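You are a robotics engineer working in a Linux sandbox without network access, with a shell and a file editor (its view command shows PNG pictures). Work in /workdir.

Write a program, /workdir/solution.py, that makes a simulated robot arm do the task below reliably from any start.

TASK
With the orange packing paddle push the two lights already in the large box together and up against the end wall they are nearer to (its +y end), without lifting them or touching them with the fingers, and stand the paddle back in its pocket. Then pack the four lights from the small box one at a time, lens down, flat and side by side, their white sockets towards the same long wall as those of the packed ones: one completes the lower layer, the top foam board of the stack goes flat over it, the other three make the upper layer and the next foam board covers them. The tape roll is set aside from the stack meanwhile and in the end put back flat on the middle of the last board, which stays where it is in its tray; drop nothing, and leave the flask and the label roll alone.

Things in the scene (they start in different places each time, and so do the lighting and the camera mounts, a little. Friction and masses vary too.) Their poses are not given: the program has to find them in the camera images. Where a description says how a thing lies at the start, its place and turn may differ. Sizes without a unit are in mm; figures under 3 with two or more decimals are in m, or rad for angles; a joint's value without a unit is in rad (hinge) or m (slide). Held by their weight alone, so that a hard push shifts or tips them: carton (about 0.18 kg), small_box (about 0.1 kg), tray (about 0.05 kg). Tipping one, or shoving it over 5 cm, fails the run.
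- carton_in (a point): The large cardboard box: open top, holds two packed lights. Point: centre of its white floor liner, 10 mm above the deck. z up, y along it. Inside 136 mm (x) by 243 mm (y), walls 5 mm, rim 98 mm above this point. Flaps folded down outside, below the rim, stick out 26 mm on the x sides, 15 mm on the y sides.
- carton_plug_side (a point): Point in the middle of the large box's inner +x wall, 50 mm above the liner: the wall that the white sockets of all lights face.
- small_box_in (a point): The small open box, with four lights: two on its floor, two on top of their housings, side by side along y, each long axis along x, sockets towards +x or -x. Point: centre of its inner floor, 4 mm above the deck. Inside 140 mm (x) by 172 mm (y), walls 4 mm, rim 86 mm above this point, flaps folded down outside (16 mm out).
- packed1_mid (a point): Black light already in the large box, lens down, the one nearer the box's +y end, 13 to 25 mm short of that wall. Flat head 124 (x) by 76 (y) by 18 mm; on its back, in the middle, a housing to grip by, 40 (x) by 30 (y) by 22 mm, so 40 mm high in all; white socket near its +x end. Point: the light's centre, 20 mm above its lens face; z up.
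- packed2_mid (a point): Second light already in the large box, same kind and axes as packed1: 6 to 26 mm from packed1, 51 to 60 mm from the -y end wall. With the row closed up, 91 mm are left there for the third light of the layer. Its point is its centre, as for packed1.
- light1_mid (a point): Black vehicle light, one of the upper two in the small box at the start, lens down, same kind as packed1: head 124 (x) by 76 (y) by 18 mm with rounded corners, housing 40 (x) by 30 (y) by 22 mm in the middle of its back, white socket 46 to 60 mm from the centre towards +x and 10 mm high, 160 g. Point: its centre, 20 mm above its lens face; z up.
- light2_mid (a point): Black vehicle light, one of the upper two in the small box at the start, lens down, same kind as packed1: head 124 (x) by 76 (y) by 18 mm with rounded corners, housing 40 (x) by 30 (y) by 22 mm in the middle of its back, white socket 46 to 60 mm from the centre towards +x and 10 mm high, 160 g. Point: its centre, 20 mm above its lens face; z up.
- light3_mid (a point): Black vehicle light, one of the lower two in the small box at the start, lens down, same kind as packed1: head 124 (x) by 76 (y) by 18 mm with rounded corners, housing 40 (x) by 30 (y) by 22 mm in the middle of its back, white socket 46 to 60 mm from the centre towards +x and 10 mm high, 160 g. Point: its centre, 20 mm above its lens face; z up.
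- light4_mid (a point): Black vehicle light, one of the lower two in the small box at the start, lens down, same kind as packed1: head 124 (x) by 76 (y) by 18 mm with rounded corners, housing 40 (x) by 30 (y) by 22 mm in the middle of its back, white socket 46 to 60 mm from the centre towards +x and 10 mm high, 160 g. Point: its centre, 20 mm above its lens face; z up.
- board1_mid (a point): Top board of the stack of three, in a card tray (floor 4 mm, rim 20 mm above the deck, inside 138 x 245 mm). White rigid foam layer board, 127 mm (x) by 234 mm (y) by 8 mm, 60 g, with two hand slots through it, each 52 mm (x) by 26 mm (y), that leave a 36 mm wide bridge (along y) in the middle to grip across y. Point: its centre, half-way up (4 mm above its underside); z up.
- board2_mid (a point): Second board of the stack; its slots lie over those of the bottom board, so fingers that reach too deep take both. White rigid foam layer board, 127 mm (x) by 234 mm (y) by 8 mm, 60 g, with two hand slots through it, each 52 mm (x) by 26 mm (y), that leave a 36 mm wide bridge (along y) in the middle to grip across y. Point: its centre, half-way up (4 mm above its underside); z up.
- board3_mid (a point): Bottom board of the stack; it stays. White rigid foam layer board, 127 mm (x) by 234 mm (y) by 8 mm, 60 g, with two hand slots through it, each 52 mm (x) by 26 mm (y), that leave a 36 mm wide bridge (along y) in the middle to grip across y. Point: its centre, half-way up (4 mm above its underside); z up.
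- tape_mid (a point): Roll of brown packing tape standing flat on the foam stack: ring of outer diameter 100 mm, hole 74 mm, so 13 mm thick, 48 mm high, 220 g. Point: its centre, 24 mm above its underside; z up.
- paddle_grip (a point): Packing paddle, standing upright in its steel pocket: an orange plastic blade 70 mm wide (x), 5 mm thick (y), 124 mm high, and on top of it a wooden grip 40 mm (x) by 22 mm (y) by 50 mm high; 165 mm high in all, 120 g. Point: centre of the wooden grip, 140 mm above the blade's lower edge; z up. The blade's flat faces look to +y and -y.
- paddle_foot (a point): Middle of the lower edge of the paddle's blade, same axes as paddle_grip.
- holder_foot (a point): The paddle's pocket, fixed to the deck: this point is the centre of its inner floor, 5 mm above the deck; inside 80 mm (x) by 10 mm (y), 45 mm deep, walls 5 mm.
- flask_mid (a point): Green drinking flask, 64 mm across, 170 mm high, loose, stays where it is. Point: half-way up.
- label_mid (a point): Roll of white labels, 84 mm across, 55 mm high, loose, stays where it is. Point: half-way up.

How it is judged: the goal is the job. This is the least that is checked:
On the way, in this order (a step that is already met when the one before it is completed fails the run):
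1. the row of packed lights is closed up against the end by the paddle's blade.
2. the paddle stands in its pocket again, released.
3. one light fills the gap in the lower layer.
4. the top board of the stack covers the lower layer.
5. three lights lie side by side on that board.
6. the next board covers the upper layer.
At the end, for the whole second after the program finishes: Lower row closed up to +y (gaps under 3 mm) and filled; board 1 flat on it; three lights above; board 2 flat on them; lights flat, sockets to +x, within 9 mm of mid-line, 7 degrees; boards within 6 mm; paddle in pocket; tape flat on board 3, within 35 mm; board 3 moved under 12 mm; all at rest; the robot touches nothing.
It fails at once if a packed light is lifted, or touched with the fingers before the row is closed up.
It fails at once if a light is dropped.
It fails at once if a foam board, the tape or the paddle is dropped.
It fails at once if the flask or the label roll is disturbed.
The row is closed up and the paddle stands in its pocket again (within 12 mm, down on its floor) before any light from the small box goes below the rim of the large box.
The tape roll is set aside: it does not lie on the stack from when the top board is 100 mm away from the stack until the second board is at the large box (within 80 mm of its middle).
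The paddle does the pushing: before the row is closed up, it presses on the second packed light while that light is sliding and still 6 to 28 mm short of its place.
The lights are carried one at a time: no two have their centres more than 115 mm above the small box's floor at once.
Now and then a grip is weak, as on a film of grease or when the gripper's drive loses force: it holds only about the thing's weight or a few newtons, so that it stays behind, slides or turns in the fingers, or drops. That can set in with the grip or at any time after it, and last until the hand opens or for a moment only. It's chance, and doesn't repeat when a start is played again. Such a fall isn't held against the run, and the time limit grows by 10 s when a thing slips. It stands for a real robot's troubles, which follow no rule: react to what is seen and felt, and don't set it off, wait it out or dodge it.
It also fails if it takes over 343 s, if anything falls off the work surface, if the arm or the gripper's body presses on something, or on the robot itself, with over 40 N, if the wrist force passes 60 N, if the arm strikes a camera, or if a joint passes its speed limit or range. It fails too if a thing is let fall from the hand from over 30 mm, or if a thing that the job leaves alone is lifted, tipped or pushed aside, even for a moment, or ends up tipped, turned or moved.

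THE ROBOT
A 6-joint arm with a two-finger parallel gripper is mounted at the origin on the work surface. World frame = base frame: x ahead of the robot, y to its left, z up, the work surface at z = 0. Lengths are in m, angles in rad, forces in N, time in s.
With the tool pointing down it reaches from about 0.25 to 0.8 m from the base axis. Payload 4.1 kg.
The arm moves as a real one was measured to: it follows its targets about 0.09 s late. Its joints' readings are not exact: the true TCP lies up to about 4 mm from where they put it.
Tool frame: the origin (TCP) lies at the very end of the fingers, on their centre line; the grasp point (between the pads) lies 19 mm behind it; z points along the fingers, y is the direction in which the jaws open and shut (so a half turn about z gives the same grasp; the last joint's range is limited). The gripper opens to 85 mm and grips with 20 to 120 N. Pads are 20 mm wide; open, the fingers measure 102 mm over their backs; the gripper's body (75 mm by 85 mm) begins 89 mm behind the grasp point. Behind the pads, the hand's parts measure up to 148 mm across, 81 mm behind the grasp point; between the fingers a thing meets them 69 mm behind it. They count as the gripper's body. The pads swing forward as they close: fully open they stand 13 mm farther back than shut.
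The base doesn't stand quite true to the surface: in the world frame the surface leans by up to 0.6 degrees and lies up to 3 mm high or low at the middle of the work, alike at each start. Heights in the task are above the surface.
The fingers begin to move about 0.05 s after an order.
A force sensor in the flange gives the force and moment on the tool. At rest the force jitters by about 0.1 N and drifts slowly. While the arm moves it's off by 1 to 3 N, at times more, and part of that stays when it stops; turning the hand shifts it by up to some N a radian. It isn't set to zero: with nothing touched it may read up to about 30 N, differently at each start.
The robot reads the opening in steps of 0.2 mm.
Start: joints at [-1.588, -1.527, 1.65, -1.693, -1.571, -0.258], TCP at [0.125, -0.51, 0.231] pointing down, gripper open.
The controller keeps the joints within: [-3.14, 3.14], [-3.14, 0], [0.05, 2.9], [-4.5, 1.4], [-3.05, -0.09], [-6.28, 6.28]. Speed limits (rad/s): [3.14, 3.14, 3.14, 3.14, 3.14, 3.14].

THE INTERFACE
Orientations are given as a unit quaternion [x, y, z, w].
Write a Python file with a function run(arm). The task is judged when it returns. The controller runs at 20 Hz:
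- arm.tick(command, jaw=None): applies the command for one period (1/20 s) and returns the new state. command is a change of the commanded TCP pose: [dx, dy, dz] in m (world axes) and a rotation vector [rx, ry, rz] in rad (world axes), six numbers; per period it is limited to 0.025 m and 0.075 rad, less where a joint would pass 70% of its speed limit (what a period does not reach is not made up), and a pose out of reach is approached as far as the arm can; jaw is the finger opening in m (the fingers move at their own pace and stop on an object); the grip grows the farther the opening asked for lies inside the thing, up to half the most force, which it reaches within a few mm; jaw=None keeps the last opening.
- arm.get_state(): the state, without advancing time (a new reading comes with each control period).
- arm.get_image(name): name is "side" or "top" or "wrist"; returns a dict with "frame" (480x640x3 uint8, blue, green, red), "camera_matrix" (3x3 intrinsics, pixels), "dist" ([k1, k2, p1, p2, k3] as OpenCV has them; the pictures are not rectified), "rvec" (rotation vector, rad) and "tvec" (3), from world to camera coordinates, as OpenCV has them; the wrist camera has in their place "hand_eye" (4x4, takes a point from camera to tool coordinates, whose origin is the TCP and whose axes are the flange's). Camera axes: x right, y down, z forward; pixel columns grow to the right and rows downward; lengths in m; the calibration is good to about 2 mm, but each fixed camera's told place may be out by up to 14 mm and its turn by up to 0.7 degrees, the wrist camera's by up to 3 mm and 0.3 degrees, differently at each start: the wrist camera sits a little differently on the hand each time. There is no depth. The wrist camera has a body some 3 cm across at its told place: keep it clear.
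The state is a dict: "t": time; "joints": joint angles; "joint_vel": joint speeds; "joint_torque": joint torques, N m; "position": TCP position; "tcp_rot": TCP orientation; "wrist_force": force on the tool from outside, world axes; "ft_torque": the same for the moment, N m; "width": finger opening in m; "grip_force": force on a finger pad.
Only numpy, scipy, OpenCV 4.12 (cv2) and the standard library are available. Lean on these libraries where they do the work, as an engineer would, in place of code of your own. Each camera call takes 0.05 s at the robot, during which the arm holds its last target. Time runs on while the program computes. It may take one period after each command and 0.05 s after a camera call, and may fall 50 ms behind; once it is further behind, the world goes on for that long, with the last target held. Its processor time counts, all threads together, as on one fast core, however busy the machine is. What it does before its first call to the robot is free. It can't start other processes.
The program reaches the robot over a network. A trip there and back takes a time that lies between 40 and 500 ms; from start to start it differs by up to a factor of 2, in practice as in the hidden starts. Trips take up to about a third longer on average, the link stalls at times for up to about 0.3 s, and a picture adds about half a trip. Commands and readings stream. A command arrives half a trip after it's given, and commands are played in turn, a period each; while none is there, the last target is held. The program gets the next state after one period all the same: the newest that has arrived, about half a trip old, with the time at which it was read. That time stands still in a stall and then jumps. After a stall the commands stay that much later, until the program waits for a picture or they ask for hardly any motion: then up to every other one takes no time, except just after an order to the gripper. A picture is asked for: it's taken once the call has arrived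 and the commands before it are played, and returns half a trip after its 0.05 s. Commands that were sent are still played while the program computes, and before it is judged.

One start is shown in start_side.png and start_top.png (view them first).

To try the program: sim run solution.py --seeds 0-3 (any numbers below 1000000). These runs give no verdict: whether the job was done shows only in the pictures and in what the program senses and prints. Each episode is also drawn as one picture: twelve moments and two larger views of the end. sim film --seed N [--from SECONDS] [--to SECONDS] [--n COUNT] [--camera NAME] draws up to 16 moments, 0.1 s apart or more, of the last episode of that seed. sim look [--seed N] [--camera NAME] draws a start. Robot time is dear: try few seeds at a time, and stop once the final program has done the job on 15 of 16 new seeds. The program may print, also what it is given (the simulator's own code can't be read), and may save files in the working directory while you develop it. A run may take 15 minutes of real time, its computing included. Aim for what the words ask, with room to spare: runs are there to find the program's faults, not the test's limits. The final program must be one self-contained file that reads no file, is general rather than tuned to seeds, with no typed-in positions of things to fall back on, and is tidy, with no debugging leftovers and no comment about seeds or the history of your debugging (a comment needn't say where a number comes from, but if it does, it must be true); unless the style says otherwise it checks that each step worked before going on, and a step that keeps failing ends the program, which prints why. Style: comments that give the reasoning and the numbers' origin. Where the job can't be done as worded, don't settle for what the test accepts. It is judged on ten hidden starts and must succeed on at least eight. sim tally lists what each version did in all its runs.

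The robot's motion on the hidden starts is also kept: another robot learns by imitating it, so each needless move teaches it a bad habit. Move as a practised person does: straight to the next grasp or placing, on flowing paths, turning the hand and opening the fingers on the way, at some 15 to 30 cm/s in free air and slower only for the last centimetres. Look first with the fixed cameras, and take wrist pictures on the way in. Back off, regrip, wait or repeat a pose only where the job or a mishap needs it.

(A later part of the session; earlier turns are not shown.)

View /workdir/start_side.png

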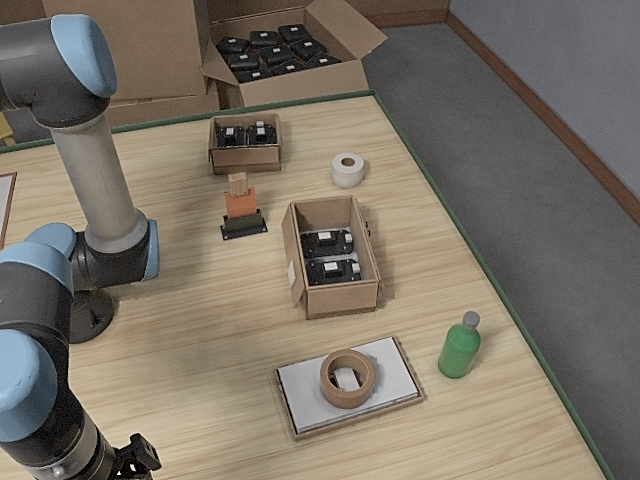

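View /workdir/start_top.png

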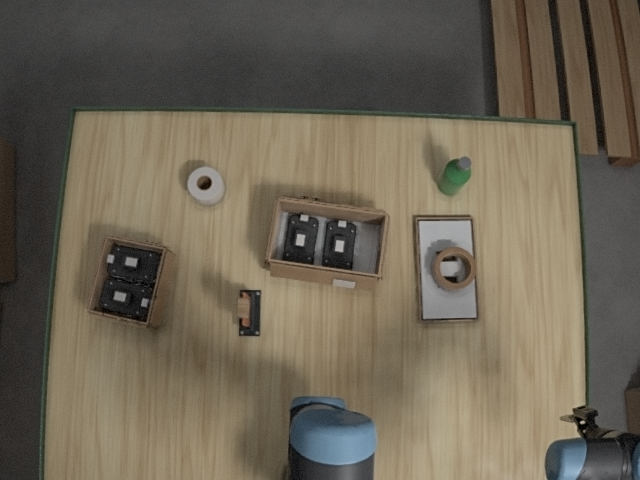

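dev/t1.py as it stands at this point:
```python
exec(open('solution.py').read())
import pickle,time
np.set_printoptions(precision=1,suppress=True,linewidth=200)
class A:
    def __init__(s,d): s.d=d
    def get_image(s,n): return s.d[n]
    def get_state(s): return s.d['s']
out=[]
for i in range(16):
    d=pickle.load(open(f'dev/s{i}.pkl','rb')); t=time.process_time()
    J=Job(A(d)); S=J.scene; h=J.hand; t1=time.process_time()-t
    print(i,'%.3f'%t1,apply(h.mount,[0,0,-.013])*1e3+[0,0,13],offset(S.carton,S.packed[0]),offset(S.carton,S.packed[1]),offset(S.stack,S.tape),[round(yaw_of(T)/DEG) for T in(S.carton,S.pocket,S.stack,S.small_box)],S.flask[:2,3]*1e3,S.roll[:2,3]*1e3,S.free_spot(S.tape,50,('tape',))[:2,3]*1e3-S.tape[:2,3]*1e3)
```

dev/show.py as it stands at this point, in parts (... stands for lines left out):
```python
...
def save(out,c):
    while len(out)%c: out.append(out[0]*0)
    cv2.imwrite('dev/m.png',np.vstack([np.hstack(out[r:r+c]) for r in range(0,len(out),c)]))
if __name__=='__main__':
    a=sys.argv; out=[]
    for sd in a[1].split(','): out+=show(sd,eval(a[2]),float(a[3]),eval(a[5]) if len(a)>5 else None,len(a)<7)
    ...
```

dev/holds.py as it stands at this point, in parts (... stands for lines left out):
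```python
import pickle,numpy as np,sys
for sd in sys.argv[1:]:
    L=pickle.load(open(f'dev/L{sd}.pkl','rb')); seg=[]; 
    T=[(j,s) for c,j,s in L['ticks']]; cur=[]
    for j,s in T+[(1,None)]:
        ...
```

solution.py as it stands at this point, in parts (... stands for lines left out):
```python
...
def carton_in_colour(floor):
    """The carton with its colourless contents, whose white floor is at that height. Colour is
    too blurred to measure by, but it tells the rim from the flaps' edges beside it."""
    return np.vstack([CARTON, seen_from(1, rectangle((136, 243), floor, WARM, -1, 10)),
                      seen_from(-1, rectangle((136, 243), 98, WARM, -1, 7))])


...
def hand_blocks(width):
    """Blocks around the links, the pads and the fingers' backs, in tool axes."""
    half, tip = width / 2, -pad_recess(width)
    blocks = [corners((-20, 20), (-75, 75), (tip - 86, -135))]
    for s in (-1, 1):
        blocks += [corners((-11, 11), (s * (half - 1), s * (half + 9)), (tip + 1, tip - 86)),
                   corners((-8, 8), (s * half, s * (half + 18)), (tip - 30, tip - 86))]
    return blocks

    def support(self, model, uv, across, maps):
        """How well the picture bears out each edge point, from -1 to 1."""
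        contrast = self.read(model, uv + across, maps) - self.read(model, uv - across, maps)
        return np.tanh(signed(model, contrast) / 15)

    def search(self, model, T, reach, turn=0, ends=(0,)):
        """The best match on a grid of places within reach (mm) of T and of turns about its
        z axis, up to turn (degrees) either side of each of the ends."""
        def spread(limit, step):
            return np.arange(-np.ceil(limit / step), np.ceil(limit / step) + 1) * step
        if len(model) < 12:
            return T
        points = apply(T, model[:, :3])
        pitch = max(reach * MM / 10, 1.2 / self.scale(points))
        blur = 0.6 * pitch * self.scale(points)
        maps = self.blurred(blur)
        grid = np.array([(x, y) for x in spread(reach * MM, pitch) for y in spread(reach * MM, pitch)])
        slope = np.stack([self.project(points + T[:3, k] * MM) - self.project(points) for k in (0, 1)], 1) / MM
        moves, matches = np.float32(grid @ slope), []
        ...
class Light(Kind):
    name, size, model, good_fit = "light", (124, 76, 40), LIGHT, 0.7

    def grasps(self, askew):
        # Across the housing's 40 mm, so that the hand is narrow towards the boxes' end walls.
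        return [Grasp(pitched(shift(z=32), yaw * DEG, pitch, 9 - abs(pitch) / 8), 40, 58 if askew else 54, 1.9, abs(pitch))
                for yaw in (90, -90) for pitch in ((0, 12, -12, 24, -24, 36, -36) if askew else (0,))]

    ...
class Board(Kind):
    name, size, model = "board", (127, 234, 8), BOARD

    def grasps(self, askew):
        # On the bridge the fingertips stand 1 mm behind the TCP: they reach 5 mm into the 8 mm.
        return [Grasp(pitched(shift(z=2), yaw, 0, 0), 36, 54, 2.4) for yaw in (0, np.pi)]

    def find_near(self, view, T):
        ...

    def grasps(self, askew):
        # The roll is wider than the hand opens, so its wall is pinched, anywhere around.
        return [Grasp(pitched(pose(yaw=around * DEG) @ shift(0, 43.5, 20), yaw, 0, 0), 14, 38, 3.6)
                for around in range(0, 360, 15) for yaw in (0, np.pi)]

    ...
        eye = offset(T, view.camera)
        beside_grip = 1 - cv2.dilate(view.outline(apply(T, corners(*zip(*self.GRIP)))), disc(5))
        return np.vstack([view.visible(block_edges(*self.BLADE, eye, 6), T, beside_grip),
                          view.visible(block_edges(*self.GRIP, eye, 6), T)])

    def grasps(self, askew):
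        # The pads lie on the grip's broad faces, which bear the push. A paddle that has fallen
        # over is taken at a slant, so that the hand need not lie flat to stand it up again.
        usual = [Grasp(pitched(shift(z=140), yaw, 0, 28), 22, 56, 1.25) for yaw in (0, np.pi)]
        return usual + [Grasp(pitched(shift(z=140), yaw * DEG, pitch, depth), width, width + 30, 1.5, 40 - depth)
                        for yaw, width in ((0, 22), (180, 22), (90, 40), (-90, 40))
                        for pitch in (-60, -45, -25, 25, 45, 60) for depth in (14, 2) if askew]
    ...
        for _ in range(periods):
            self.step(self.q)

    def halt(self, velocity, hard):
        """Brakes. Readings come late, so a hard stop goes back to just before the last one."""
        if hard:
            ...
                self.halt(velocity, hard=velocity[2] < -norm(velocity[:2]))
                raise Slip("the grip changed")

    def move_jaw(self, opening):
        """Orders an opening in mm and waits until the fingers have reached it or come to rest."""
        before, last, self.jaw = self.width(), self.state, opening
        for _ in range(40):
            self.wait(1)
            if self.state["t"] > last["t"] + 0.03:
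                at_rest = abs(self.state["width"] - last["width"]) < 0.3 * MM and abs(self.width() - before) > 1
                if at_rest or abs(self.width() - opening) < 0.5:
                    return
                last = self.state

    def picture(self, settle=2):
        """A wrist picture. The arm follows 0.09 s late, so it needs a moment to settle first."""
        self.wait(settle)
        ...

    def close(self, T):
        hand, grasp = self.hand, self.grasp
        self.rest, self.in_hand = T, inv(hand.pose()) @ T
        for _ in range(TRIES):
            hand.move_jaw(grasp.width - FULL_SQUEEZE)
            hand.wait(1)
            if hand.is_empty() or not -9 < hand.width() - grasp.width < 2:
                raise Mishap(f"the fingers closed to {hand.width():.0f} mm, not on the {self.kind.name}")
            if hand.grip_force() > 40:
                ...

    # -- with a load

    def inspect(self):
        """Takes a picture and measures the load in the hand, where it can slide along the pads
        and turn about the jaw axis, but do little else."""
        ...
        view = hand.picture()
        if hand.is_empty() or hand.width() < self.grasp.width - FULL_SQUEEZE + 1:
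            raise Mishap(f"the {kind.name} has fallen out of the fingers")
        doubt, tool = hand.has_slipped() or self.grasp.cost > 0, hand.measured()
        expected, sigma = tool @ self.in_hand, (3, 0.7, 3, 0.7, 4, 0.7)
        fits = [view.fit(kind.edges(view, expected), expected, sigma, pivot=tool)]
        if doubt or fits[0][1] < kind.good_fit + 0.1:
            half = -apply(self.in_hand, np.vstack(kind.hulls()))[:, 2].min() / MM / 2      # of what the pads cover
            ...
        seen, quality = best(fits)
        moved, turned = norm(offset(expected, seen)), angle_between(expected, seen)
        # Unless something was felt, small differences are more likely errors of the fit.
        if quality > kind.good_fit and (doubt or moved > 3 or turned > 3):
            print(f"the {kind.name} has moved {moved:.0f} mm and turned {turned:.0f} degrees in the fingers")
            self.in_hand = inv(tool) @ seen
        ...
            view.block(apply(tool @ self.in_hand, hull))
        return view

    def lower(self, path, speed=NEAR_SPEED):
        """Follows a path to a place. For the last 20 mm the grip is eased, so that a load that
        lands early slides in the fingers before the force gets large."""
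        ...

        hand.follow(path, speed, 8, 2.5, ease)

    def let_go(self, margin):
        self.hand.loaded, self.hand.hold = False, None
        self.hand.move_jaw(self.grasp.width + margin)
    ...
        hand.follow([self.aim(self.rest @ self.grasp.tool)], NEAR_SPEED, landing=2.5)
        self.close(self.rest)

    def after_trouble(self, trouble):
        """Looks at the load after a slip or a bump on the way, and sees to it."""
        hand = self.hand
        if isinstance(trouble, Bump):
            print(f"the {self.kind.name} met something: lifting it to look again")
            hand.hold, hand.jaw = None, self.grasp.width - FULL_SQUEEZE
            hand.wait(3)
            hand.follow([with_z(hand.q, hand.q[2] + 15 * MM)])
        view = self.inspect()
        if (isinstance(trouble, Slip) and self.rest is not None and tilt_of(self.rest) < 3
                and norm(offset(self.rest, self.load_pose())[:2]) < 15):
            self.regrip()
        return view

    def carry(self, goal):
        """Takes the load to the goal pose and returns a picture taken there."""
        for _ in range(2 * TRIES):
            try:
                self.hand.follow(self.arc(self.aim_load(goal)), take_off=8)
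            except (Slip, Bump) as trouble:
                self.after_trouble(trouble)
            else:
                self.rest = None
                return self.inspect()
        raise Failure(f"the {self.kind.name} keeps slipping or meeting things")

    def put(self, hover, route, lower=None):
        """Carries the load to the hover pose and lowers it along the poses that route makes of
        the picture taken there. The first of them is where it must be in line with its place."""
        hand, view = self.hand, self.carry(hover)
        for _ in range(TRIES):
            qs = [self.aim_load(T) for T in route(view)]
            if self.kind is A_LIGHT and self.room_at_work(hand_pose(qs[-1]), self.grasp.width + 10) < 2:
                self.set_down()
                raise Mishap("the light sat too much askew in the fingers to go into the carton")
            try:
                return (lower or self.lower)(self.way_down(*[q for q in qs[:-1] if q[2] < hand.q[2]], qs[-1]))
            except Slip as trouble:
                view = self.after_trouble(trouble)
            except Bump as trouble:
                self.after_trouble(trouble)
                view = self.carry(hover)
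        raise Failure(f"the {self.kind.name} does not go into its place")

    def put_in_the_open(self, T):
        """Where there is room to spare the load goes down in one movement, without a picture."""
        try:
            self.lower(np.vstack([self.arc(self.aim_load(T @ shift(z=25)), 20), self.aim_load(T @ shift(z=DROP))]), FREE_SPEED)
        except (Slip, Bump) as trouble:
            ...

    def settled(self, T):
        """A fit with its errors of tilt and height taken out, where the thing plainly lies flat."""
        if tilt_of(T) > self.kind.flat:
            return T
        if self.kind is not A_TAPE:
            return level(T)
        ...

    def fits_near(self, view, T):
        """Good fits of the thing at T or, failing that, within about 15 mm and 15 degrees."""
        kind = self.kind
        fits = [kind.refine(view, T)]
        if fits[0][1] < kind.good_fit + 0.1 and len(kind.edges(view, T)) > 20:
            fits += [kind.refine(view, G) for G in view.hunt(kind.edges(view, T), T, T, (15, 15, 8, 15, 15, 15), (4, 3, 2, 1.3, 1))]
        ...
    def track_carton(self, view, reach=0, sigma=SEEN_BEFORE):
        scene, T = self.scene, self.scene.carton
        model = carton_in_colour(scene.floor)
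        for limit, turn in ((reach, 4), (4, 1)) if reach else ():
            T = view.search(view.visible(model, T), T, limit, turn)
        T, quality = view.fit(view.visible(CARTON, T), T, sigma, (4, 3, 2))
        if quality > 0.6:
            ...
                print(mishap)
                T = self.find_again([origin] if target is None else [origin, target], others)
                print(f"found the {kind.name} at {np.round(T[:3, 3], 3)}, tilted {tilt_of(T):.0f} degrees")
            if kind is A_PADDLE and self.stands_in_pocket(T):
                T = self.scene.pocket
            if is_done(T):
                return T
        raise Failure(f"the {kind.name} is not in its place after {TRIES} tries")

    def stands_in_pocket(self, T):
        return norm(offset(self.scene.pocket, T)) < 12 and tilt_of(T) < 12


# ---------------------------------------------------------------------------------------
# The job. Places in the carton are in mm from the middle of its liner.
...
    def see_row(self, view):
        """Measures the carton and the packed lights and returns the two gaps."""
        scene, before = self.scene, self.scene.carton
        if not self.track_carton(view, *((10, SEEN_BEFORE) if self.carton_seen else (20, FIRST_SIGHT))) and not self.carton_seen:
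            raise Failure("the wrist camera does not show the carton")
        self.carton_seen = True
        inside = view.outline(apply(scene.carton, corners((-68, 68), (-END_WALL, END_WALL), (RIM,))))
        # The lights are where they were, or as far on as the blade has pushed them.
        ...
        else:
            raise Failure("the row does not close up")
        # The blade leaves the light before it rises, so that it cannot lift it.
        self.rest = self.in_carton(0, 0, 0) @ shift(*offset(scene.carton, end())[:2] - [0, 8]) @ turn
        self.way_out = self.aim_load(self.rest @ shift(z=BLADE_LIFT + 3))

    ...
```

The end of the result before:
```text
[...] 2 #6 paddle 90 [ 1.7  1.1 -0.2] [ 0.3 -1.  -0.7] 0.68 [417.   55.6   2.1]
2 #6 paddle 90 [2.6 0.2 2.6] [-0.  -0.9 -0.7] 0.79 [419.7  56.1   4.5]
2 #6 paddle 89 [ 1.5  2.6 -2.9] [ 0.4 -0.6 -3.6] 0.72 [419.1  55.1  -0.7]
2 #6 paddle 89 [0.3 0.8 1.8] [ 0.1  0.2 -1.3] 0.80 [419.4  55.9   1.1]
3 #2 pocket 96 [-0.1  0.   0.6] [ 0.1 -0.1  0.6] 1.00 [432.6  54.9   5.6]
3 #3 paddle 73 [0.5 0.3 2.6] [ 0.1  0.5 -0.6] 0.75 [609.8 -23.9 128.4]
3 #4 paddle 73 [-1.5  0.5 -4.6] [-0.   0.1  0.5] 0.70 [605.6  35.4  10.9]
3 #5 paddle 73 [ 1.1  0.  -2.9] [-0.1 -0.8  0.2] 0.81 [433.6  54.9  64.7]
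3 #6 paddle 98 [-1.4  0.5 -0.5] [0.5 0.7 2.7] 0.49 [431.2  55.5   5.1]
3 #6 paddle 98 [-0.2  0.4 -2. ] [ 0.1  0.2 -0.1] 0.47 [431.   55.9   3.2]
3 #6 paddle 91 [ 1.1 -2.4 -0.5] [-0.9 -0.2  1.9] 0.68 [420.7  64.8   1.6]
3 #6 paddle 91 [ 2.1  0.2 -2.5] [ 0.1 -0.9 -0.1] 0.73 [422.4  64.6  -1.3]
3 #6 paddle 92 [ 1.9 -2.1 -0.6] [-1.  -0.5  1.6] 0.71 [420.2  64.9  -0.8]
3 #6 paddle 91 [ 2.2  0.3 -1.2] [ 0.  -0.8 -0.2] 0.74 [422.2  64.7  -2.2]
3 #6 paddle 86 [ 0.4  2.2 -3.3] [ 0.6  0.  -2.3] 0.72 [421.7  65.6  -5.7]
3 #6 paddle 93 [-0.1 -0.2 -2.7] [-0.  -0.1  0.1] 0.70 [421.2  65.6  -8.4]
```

```bash
cd /workdir; cat > dev/v.py <<'E'
exec(open('dev/show.py').read().split("if __name__")[0])
out=[]
for sd in (0,2,3):
    L=pickle.load(open(f'dev/L{sd}.pkl','rb'))
    for i in (3,4,5,6):
        n,im,st=L['pics'][i]; f=[f for f in L['fits'] if f[0]==i and f[2][:,2].max()>.11][0]
        v=View(im,f[1]); k=3; g=cv2.resize(im['frame'],None,fx=k,fy=k,interpolation=cv2.INTER_CUBIC)
        for p in v.project(apply(f[3],f[2][:,:3])): cv2.circle(g,tuple(np.round((p+.5)*k-.5).astype(int)),1,(0,255,0),-1)
        out.append(g[175*k:400*k,215*k:375*k])
save(out,4)
E
python3 dev/v.py
python3 - <<'E'
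import pickle,numpy as np
for sd in range(4):
    L=pickle.load(open(f'/workdir/dev/L{sd}.pkl','rb')); u=None; o=[]; pj=None
    for c,j,s in L['ticks']:
        f=np.array(s['wrist_force']); u=f.copy() if u is None or not np.any(c) else u
        d=f-u; u=u+.2*d
        if np.linalg.norm(d)>5.5: o.append((round(s['t'],1),round(np.linalg.norm(d))))
    print(sd,o)
    print(sorted({(round(j*1e3,1),round(s['width']*1e3,1),round(s['grip_force'])) for (c,j,s),(c0,j0,s0) in zip(L['ticks'][5:],L['ticks']) if j==j0 and 5<s['grip_force']<55}))
E
```

View /workdir/dev/m.png

```text
0 [(17.1, 10), (17.1, 7), (17.2, 6), (17.2, 6), (32.3, 7), (32.4, 6), (35.6, 12), (35.6, 9), (35.7, 7), (35.8, 7), (35.8, 7), (36.1, 19), (36.1, 44), (44.8, 11), (44.9, 9), (44.9, 8), (45.0, 6), (53.1, 12), (53.2, 10), (53.2, 9), (53.3, 7), (53.3, 6), (60.9, 14), (61.0, 12)]
[(4.0, 12.2, 15), (10.4, 10.4, 37), (10.4, 10.6, 35), (20.8, 21.0, 45), (33.6, 33.7, 28), (33.6, 33.7, 30), (33.6, 33.7, 32), (34.0, 10.6, 35), (38.1, 38.1, 29)]
1 [(17.5, 9), (17.6, 8), (17.6, 6), (26.6, 6), (32.0, 9), (32.1, 7), (32.1, 7), (40.9, 6), (40.9, 9), (41.0, 7), (41.0, 6), (41.0, 6), (50.0, 10), (50.0, 10), (50.1, 8), (50.1, 7), (50.2, 6), (50.2, 6), (59.2, 8), (59.3, 11), (59.3, 9), (59.4, 7), (59.4, 6), (60.9, 14), (61.0, 11), (61.1, 12), (61.2, 14), (61.2, 43), (66.5, 14), (66.6, 11), (66.8, 13), (66.8, 14), (72.0, 13), (72.1, 11), (72.3, 12), (72.3, 13), (72.4, 24), (72.4, 57), (78.0, 13), (78.0, 12), (78.0, 9), (78.1, 8), (78.2, 7), (78.2, 6), (86.8, 9), (86.8, 7), (86.8, 6), (94.9, 6)]
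[(4.0, 11.3, 31), (4.0, 12.2, 14), (10.4, 10.6, 34), (10.4, 10.6, 38), (12.0, 21.5, 18), (20.8, 21.0, 43), (30.0, 39.5, 5), (30.0, 39.5, 6), (30.0, 39.5, 8), (30.0, 39.5, 9), (33.6, 33.7, 27), (38.1, 38.1, 28), (38.1, 38.1, 29)]
2 [(20.6, 8), (20.7, 6), (20.7, 6), (38.6, 8), (38.7, 6), (38.8, 6), (42.4, 13), (42.4, 9), (42.5, 6), (42.6, 6), (42.6, 7), (42.9, 10), (42.9, 40), (43.0, 32), (51.9, 9), (51.9, 8), (52.0, 6), (60.3, 9), (60.3, 9), (60.4, 6), (68.9, 11), (69.0, 9), (69.0, 7), (69.1, 7), (69.1, 6), (72.0, 40), (72.0, 39), (72.1, 37)]
[(4.0, 9.0, 54), (4.0, 10.2, 38), (4.0, 11.3, 15), (4.0, 11.3, 16), (4.0, 11.5, 6), (4.0, 12.2, 19), (10.4, 10.6, 28), (20.0, 11.8, 8), (20.8, 21.0, 43), (30.0, 37.4, 42), (30.0, 39.5, 8), (33.6, 33.7, 27), (33.6, 33.7, 28), (33.6, 33.7, 29), (33.6, 33.7, 30), (38.1, 38.1, 29)]
3 []
[(12.0, 21.5, 19), (12.0, 21.7, 13), (12.0, 21.9, 9), (12.0, 22.6, 9), (20.8, 21.0, 44)]
```

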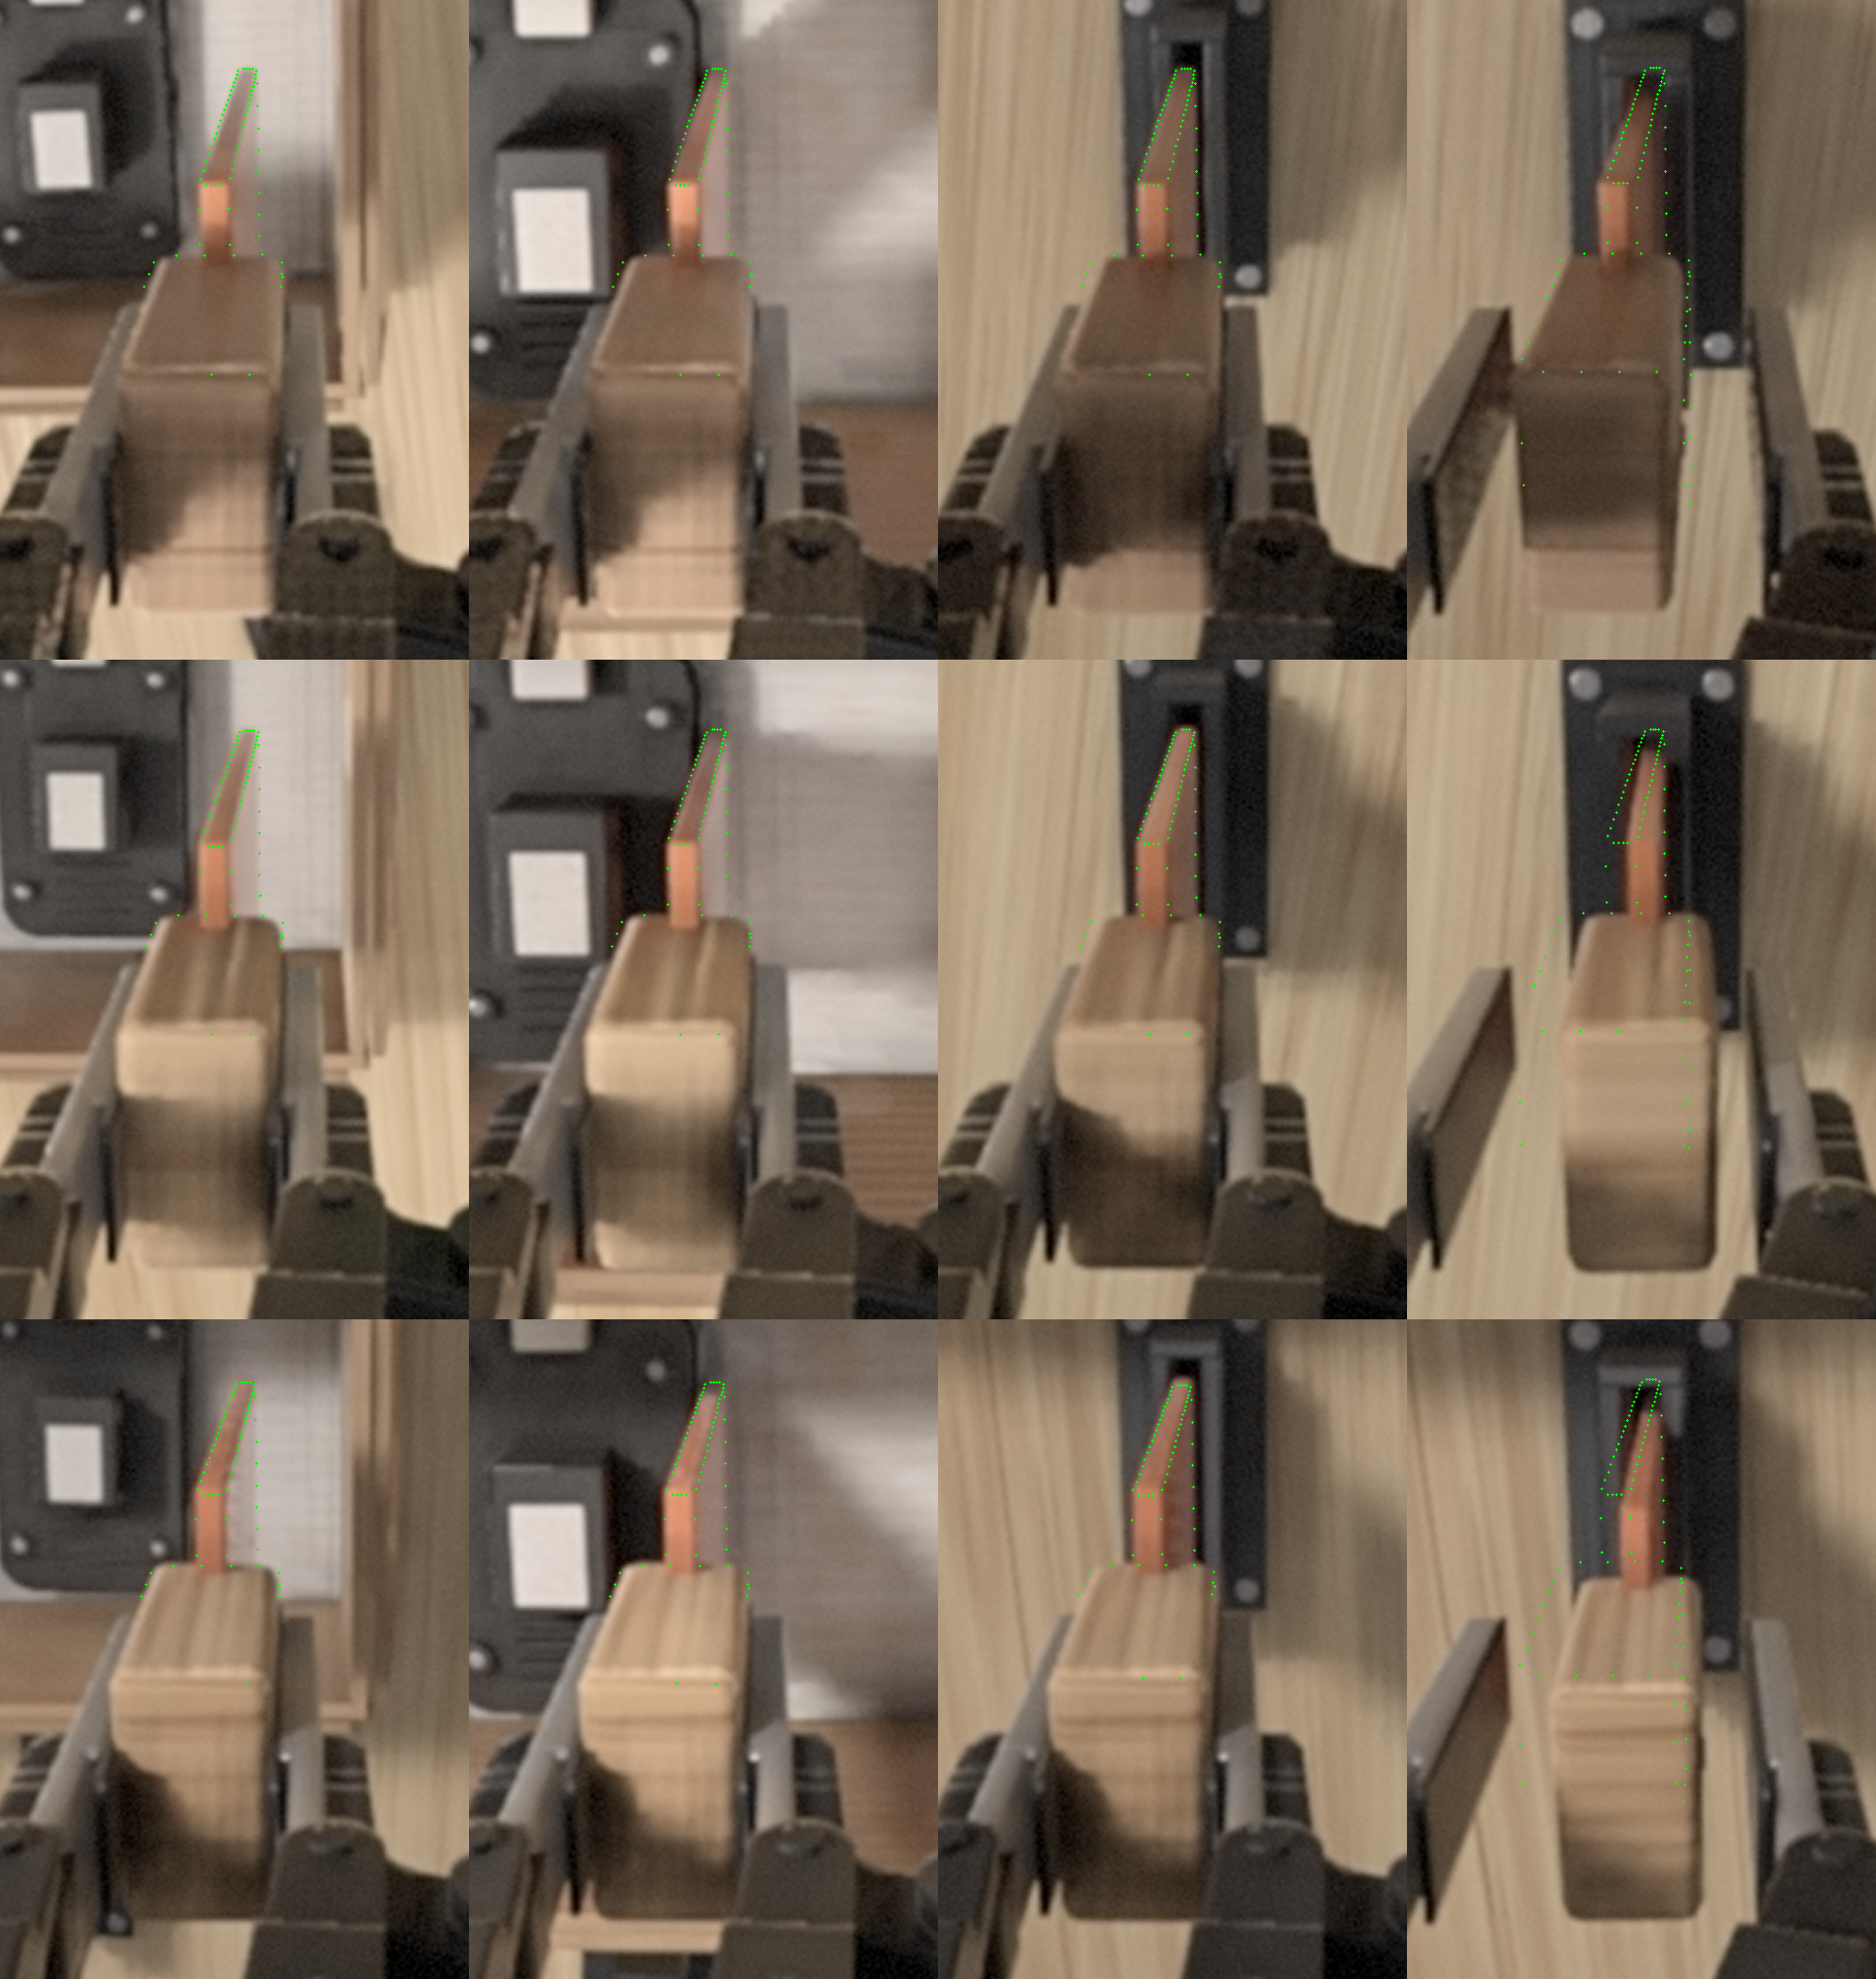

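```bash
cd /workdir; cat > dev/ed.py <<'E'
s=open('/workdir/solution.py').read()
def rep(a,b):
    global s
    assert s.count(a)==1,(s.count(a),a)
    s=s.replace(a,b)
def between(a,b,new):
    global s
    assert s.count(a)==1,(s.count(a),a)
    i=s.index(a); j=s.index(b,i); s=s[:i]+new+s[j:]
def save(): open('/workdir/solution.py','w').write(s)
E
python3 - <<'E'
exec(open('/workdir/dev/ed.py').read())
rep('''    blocks = [corners((-20, 20), (-75, 75), (tip - 86, -135))]
    for s in (-1, 1):
        blocks += [corners((-11, 11), (s * (half - 1), s * (half + 9)), (tip + 1, tip - 86)),''','''    blocks = [corners((-20, 20), (-75, 75), (tip - 100, -135))]
    for s in (-1, 1):
        blocks += [corners((-20, 20), (s * (half - 1), s * 80), (tip - 86, -135)),
                   corners((-11, 11), (s * (half - 1), s * (half + 9)), (tip + 1, tip - 86)),''')
rep('''        contrast = self.read(model, uv + across, maps) - self.read(model, uv - across, maps)
        return np.tanh(signed(model, contrast) / 15)''','''        # Colour changes over some 6 px, so it is compared at least 3 px to either side.
        colour = model[:, 9, None] != GREY
        across = across * np.where(colour, np.maximum(1, 3 / (norm(across, axis=2) + 1e-6)), 1)[..., None].astype(np.float32)
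        contrast = self.read(model, uv + across, maps) - self.read(model, uv - across, maps)
        return np.tanh(signed(model, contrast) / np.float32(np.where(colour, 30, 15)))''')
rep('''seen_from(1, rectangle((136, 243), floor, WARM, -1, 10)),
                      seen_from(-1, rectangle((136, 243), 98, WARM, -1, 7))])''','''seen_from(1, rectangle((136, 243), floor, WARM, -1, 8)),
                      seen_from(-1, rectangle((136, 243), 98, WARM, -1, 4))])''')
rep('''        pitch = max(reach * MM / 10, 1.2 / self.scale(points))''','''        reach = np.broadcast_to(reach, 2) * MM
        pitch = max(reach.max() / 10, 1.2 / self.scale(points))''')
rep("for x in spread(reach * MM, pitch) for y in spread(reach * MM, pitch)]","for x in spread(reach[0], pitch) for y in spread(reach[1], pitch)]")
rep('''within reach (mm) of T and of turns about its
        z axis, up to turn''','''within reach (mm, or mm in x and y) of T and of
        turns about its z axis, up to turn''')
rep('''                          view.visible(block_edges(*self.GRIP, eye, 6), T)])''','''                          block_edges(*self.GRIP, eye, 6)])''')
rep('''    def grasps(self, askew):
        # The pads lie on''','''    def stands_in(self, view, pocket):
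        """Whether the orange near the pocket is where an upright blade, leaning a little, would be."""
        orange = (cv2.blur(view.maps[RED], (3, 3)) > ORANGE) & view.clear
        upright = view.outline(apply(pocket, corners((-45, 45), (-20, 20), (40, 130))))
        around = view.outline(apply(pocket, corners((-140, 140), (-140, 140), (0,))))
        return np.sum(orange & upright) > max(15, 1.5 * np.sum(orange & around & (1 - upright)))

    def grasps(self, askew):
        # The pads lie on''')
rep("40, 58 if askew else 54, 1.9,","40, 58 if askew else 54, 1.5,")
rep("36, 54, 2.4)","36, 54, 2.0)"); rep("14, 38, 3.6)","14, 38, 3.1)"); rep("22, 56, 1.25)","22, 56, 0.7)"); rep("width + 30, 1.5,","width + 30, 1.4,")
between("    def halt(self","    def move_jaw",'''    def go_back(self, done):
        """Readings come late: returns along the points done to 3 mm before the last reading."""
        done = np.array(done)
        felt = np.argmin(norm(done[:, :3] - self.state["position"], axis=1))
        before = np.flatnonzero(norm(done[:felt + 1, :3] - done[felt, :3], axis=1) > 3 * MM)
        back = done[before[-1] if len(before) else 0]
        steps = int(max(norm((back - self.q)[:3]) / 0.02, norm((back - self.q)[3:]) / 0.05))
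        for q in np.linspace(self.q, back, steps + 2)[1:]:
            self.step(q)

    def follow(self, path, speed=FREE_SPEED, take_off=100, landing=100, on_the_way=None):
        """Runs along a path, calling on_the_way with each point. It stops at a slip or a bump."""
        usual, done = np.array(self.state["wrist_force"]), [self.q]
        for q in schedule(np.vstack([self.q, path]), speed, take_off, landing):
            if on_the_way:
                on_the_way(q)
            velocity = q - self.q
            self.step(q)
            done.append(q)
            # The sensor's offset wanders as the hand turns, so only quick changes count, and
            # not those of the first 2 mm, in which a load leaves its support.
            under_way = norm(self.state["position"] - done[0][:3]) > 2 * MM
            surprise = self.state["wrist_force"] - usual
            usual += surprise * (0.2 if under_way else 1)
            if under_way and norm(surprise) > 10:
                self.go_back(done)
                raise Bump("the hand met something")
            if self.has_slipped():
                if velocity[2] < -norm(velocity[:2]):       # the fingers might come down on the load
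                    self.go_back(done)
                else:
                    for share in (0.75, 0.5, 0.25):
                        self.step(self.q + share * velocity)
                raise Slip("the grip changed")

    def squeeze(self, width):
        """Closes on a thing of that width. The pads swing forward as the links give, so the hand
        rises a little with the squeeze in order not to press the thing down."""
        while self.jaw > width:
            self.jaw = max(self.jaw - 6, width)
            self.wait(1)
        for squeeze in (2, 4, 6):
            self.step(drawn_back(self.q, 0.2))
            self.jaw = width - squeeze
        self.move_jaw(width - FULL_SQUEEZE)

''')
rep('''        before, last, self.jaw = self.width(), self.state, opening
        for _ in range(40):
            self.wait(1)
            if self.state["t"] > last["t"] + 0.03:
                at_rest = abs(self.state["width"] - last["width"]) < 0.3 * MM and abs(self.width() - before) > 1
                if at_rest or abs(self.width() - opening) < 0.5:
                    return
                last = self.state''','''        before, last, self.jaw = self.width(), self.state, opening
        for _ in range(40):
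            self.wait(1)
            if self.state["t"] > last["t"] + 0.03:          # a new reading, also after a stall
                at_rest = (abs(self.state["width"] - last["width"]) < 0.3 * MM
                           and abs(self.grip_force() - last["grip_force"]) < 1.5)
                blocked = self.grip_force() > 3 if opening < before else self.width() > before + 4
                if abs(self.width() - opening) < 0.5 or (at_rest and blocked):
                    return
                last = self.state''')
rep('''        self.rest, self.in_hand = T, inv(hand.pose()) @ T
        for _ in range(TRIES):
            hand.move_jaw(grasp.width - FULL_SQUEEZE)
            hand.wait(1)
''','''        for _ in range(TRIES):
            hand.squeeze(grasp.width)
            self.rest, self.in_hand = T, inv(hand.pose()) @ T
''')
rep("    def inspect(self):","    def inspect(self, felt=False):")
rep('''        doubt, tool = hand.has_slipped() or self.grasp.cost > 0, hand.measured()
        expected, sigma = tool @ self.in_hand, (3, 0.7, 3, 0.7, 4, 0.7)
        fits = [view.fit(kind.edges(view, expected), expected, sigma, pivot=tool)]''','''        doubt, tool = felt or hand.has_slipped() or self.grasp.cost > 0, hand.measured()
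        expected, sigma = tool @ self.in_hand, (3, 0.7, 3, 0.7, 4, 0.7)
        fits = [view.fit(kind.edges(view, expected), expected, sigma if doubt else (2, 0.7, 0.7, 0.7, 2, 0.7), pivot=tool)]''')
rep("(doubt or moved > 3 or turned > 3)","(doubt or moved > 4 or turned > 3)")
between("    def lower(self","    def let_go",'''    def easing(self, end):
        """Eases the grip 30 mm before the end of a path. A load that then meets something slides
        in the fingers at about 45 N; the arm could not stop in time to keep under its 60 N."""
        hand, eased = self.hand, self.grasp.width - self.grasp.light_squeeze

        def ease(q):
            if hand.jaw < eased and norm((q - end)[:3]) < 30 * MM:
                hand.hold, hand.jaw = None, eased

        return ease

    def lower(self, path, speed=NEAR_SPEED):
        self.hand.follow(path, speed, 8, 2.5, self.easing(path[-1]))

''')
between("    def after_trouble(self","    def put_in_the_open",'''    def after_trouble(self, trouble):
        """Looks at the load after a slip or a bump on the way, and sees to it."""
        hand = self.hand
        if isinstance(trouble, Bump):
            print(f"the {self.kind.name} met something: lifting it to look again")
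            hand.hold = None
            hand.follow([with_z(hand.q, hand.q[2] + 15 * MM)])
        view = self.inspect(felt=True)
        sound = hand.grip_force() > 40 and norm(offset(inv(self.grasp.tool), self.in_hand)) < 3
        if (not sound and self.rest is not None and tilt_of(self.rest) < 3
                and norm(offset(self.rest, self.load_pose())[:2]) < 15):
            self.regrip()
        return view

    def carry(self, goal, ease):
        """Takes the load to the goal pose and returns a picture taken there."""
        for _ in range(2 * TRIES):
            q = self.aim_load(goal)
            try:
                self.hand.follow(self.arc(q), take_off=8, on_the_way=self.easing(q) if ease else None)
            except (Slip, Bump) as trouble:
                self.after_trouble(trouble)
            else:
                self.rest = None
                return self.inspect()
        raise Failure(f"the {self.kind.name} keeps slipping or meeting things")

    def put(self, hover, route, push=None):
        """Carries the load to the hover pose and lowers it along the poses that route makes of
        the picture taken there. The first of them is where it must be in line with its place.
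        push, if given, runs that path with the grip kept firm."""
        hand, view = self.hand, self.carry(hover, not push)
        for _ in range(TRIES):
            qs = [self.aim_load(T) for T in route(view)]
            if self.kind is A_LIGHT and self.room_at_work(hand_pose(qs[-1]), self.grasp.width + 10) < 2:
                self.set_down()
                raise Mishap("the light sat too much askew in the fingers to go into the carton")
            try:
                return (push or self.lower)(self.way_down(*[q for q in qs[:-1] if q[2] < hand.q[2]], qs[-1]))
            except (Slip, Bump) as trouble:
                view = self.after_trouble(trouble)
                if isinstance(trouble, Bump):
                    view = self.carry(hover, not push)
                    self.track_carton(view, 8 * (self.kind is A_LIGHT))
        raise Failure(f"the {self.kind.name} does not go into its place")

''')
rep('''        kind = self.kind
        fits = [kind.refine(view, T)]''','''        kind, pocket = self.kind, self.scene.pocket
        if kind is A_PADDLE and norm(offset(pocket, T)) < 15 and tilt_of(T) < 12:
            return [(pocket, 1.0)] if kind.stands_in(view, pocket) else []
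        fits = [kind.refine(view, T)]''')
rep('''        if tilt_of(T) > self.kind.flat:
            return T''','''        if tilt_of(T) > self.kind.flat or T is self.scene.pocket:
            return T''')
rep('''            if kind is A_PADDLE and self.stands_in_pocket(T):
                T = self.scene.pocket
''','')
rep('''
    def stands_in_pocket(self, T):
        return norm(offset(self.scene.pocket, T)) < 12 and tilt_of(T) < 12
''','')
rep('''        for limit, turn in ((reach, 4), (4, 1)) if reach else ():
            T = view.search(view.visible(model, T), T, limit, turn)''','''        if reach:
            T = view.search(view.visible(model, T), T, reach, 4)
            T = view.search(view.visible(model, T), T, np.minimum(reach, 3), 1)''')
rep('''        if not self.track_carton(view, *((10, SEEN_BEFORE) if self.carton_seen else (20, FIRST_SIGHT))) and not self.carton_seen:
            raise Failure("the wrist camera does not show the carton")
        self.carton_seen = True''','''        if self.carton_seen:
            self.track_carton(view, (0, 10))        # the push may have slid it along
        elif not self.track_carton(view, 20, FIRST_SIGHT):
            raise Failure("the wrist camera does not show the carton")
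        self.carton_seen = True''')
rep("                    self.track_carton(view, 8 * (self.kind is A_LIGHT))\n","")
rep('''        self.rest = self.in_carton(0, 0, 0) @ shift(*offset(scene.carton, end())[:2] - [0, 8]) @ turn''','''        self.rest = blade(offset(scene.carton, end())[1] - 8, 0)''')
save()
E
cat > dev/t3.py <<'E'
exec(open('solution.py').read())
import pickle,glob
np.set_printoptions(precision=1,suppress=True,linewidth=200)
# how far does a full search move the carton from the first-sight pose, in every carton picture?
for sd in (0,1,2,3):
    L=pickle.load(open(f'dev/L{sd}.pkl','rb')); C=[f for f in L['fits'] if f[0]>1 and len(f[2]) and abs(f[2][:,1]).max()>.11 and f[2][:,2].max()>.09]
    T0=C[0][4]; o=[]
    for i,cam,m,_,_,_ in C[:2]:
        n,im,st=L['pics'][i]; v=View(im,cam); tool=rigid(st['position'],Rotation.from_quat(st['tcp_rot']).as_rotvec())
        for b in hand_blocks(st['width']*1e3)+[apply(inv(A_PADDLE.grasps(0)[0].tool),h) for h in A_PADDLE.hulls()]: v.block(apply(tool,b))
        for d in (-9,0,9):
            T=T0@shift(d,d); M=carton_in_colour(0)
            T=v.search(v.visible(M,T),T,20,4); T=v.search(v.visible(M,T),T,3,1); T,q=v.fit(v.visible(CARTON,T),T,FIRST_SIGHT,(4,3,2)); o.append((offset(T0,T),round(float(q),2)))
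    print(sd,o)
    P=[f for f in L['fits'] if f[0]==2][-1][4]
    for i in (2,6):
        n,im,st=L['pics'][i]; v=View(im,[f for f in L['fits'] if f[0]==i][0][1]); orange=(cv2.blur(v.maps[RED],(3,3))>ORANGE); up=v.outline(apply(P,corners((-45,45),(-20,20),(40,130)))); ar=v.outline(apply(P,corners((-140,140),(-140,140),(0,))))
        print('  orange',np.sum(orange&up),np.sum(orange&ar&(1-up)))
E
python3 dev/t3.py; python3 dev/t1.py | cut -c1-110
```

```text
0 [(array([ 0.1, -0.1,  0.1]), 0.98), (array([ 0. , -0.1,  0.1]), 0.89), (array([ 0.1, -0.1,  0.1]), 0.98), (array([0.8, 0.2, 0.6]), 0.99), (array([0.8, 0.2, 0.6]), 0.99), (array([0.8, 0.2, 0.6]), 0.99)]
  orange 196 0
  orange 515 4
1 [(array([-0. , -0.1,  0.1]), 0.98), (array([-0. , -0.1,  0.1]), 0.98), (array([-0. , -0.1,  0.1]), 0.98), (array([1.1, 0.4, 0.5]), 0.98), (array([1.1, 0.4, 0.5]), 0.98), (array([1.1, 0.4, 0.5]), 0.98)]
  orange 92 0
  orange 301 0
2 [(array([-0.3,  0.3, -0.4]), 0.81), (array([-0.3,  0.2, -0.3]), 0.81), (array([-0.3,  0.3, -0.4]), 0.81), (array([0.5, 0.6, 1. ]), 0.92), (array([0.5, 0.6, 1. ]), 0.91), (array([0.5, 0.6, 1. ]), 0.92)]
  orange 219 0
  orange 713 0
3 [(array([ 0. , -0.1,  0.1]), 0.86), (array([ 0. , -0.1,  0.1]), 0.86), (array([ 0. , -0.1,  0.1]), 0.86), (array([0.7, 0.8, 0.7]), 1.0), (array([0.7, 0.8, 0.7]), 1.0), (array([0.7, 0.8, 0.7]), 1.0)]
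  orange 364 0
  orange 798 187
0 0.348 [ 2.2 -0.7  2. ] [-2.5 66.2  0. ] [ -1.4 -25.2   0. ] [ 5. 25. 24.] [-7, 6, -94, -85] [ 733.3 -216.6] 
1 0.293 [2.2 2.  1. ] [-1.4 65.5  0. ] [  0.5 -25.6   0. ] [10.  0. 24.] [6, -6, 92, -92] [ 675.5 -201.2] [724
2 0.268 [ 3.  -0.7  0.1] [-1.  67.1  0. ] [  0.9 -28.6  -0. ] [ 0. 20. 24.] [-6, 8, -95, -99] [ 720.1 -293.3] 
3 0.298 [ 0.6 -0.3  2.1] [ 0.8 62.2  0. ] [ -0.6 -28.2  -0. ] [  0. -15.  24.] [1, -4, 97, -97] [ 698.2 -256.1
4 0.264 [ 0.2 -0.  -1.6] [ 2. 65.  0.] [  0.6 -27.3   0. ] [-5.  0. 24.] [-7, 8, -90, 82] [ 707.4 -249.4] [740
5 0.287 [-1.3 -0.8 -1. ] [-1.6 67.2 -0. ] [  1.4 -28.1   0. ] [ -0. -10.  24.] [-4, -2, -100, 80] [712.3 250.3
6 0.270 [ 1.  -0.9  2.8] [-1.9 62.   0. ] [ -0.3 -29.2  -0. ] [-5.  0. 24.] [-1, -7, 98, 88] [723.8 290.7] [ 7
7 0.247 [1.  0.6 1.4] [-1.4 65.   0. ] [  0.1 -27.9   0. ] [-10.  -5.  24.] [-3, 9, -107, -83] [ 703.8 -259. ]
8 0.262 [1.4 1.  1.7] [-2.  63.8 -0. ] [ -2.  -27.4   0. ] [ 0. 25. 24.] [4, -4, -93, 86] [745.7 284.3] [ 721.
9 0.302 [ 0.8 -1.3  1.2] [ 0.6 67.4  0. ] [  1.3 -27.5   0. ] [10. 15. 24.] [3, -3, -101, -81] [717.6 291.8] [
10 0.276 [ 2.6  1.9 -0.9] [ 0.9 63.2  0. ] [ -1.4 -27.5   0. ] [ 0.  5. 24.] [-5, -7, -100, -81] [ 723.1 -271.
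11 0.257 [ 3.1 -1.  -0.4] [-1.9 65.   0. ] [  0.2 -28.2   0. ] [-10. -20.  24.] [-6, 3, 89, 83] [663.4 252.2] 
12 0.240 [-0.1  0.2  2.4] [ 1.2 68.   0. ] [  1.  -26.3   0. ] [-5. 25. 24.] [-5, -1, -100, 82] [ 729.1 -250.5
13 0.265 [ 0.9 -1.8  1.8] [ 0.8 68.8 -0. ] [  1.3 -29.2  -0. ] [  0. -30.  24.] [-3, 0, 108, -101] [ 706.1 -24
14 0.267 [ 2.1 -0.8  1.1] [ 0.8 65.2  0. ] [ -2.5 -28.6   0. ] [-10.  10.  24.] [5, -4, -105, 96] [ 674.1 -219
15 0.259 [0.5 2.6 2.8] [ 0.3 64.8 -0. ] [  0.1 -27.4   0. ] [  5. -10.  24.] [-6, -1, -93, -94] [714.  289.3]
```

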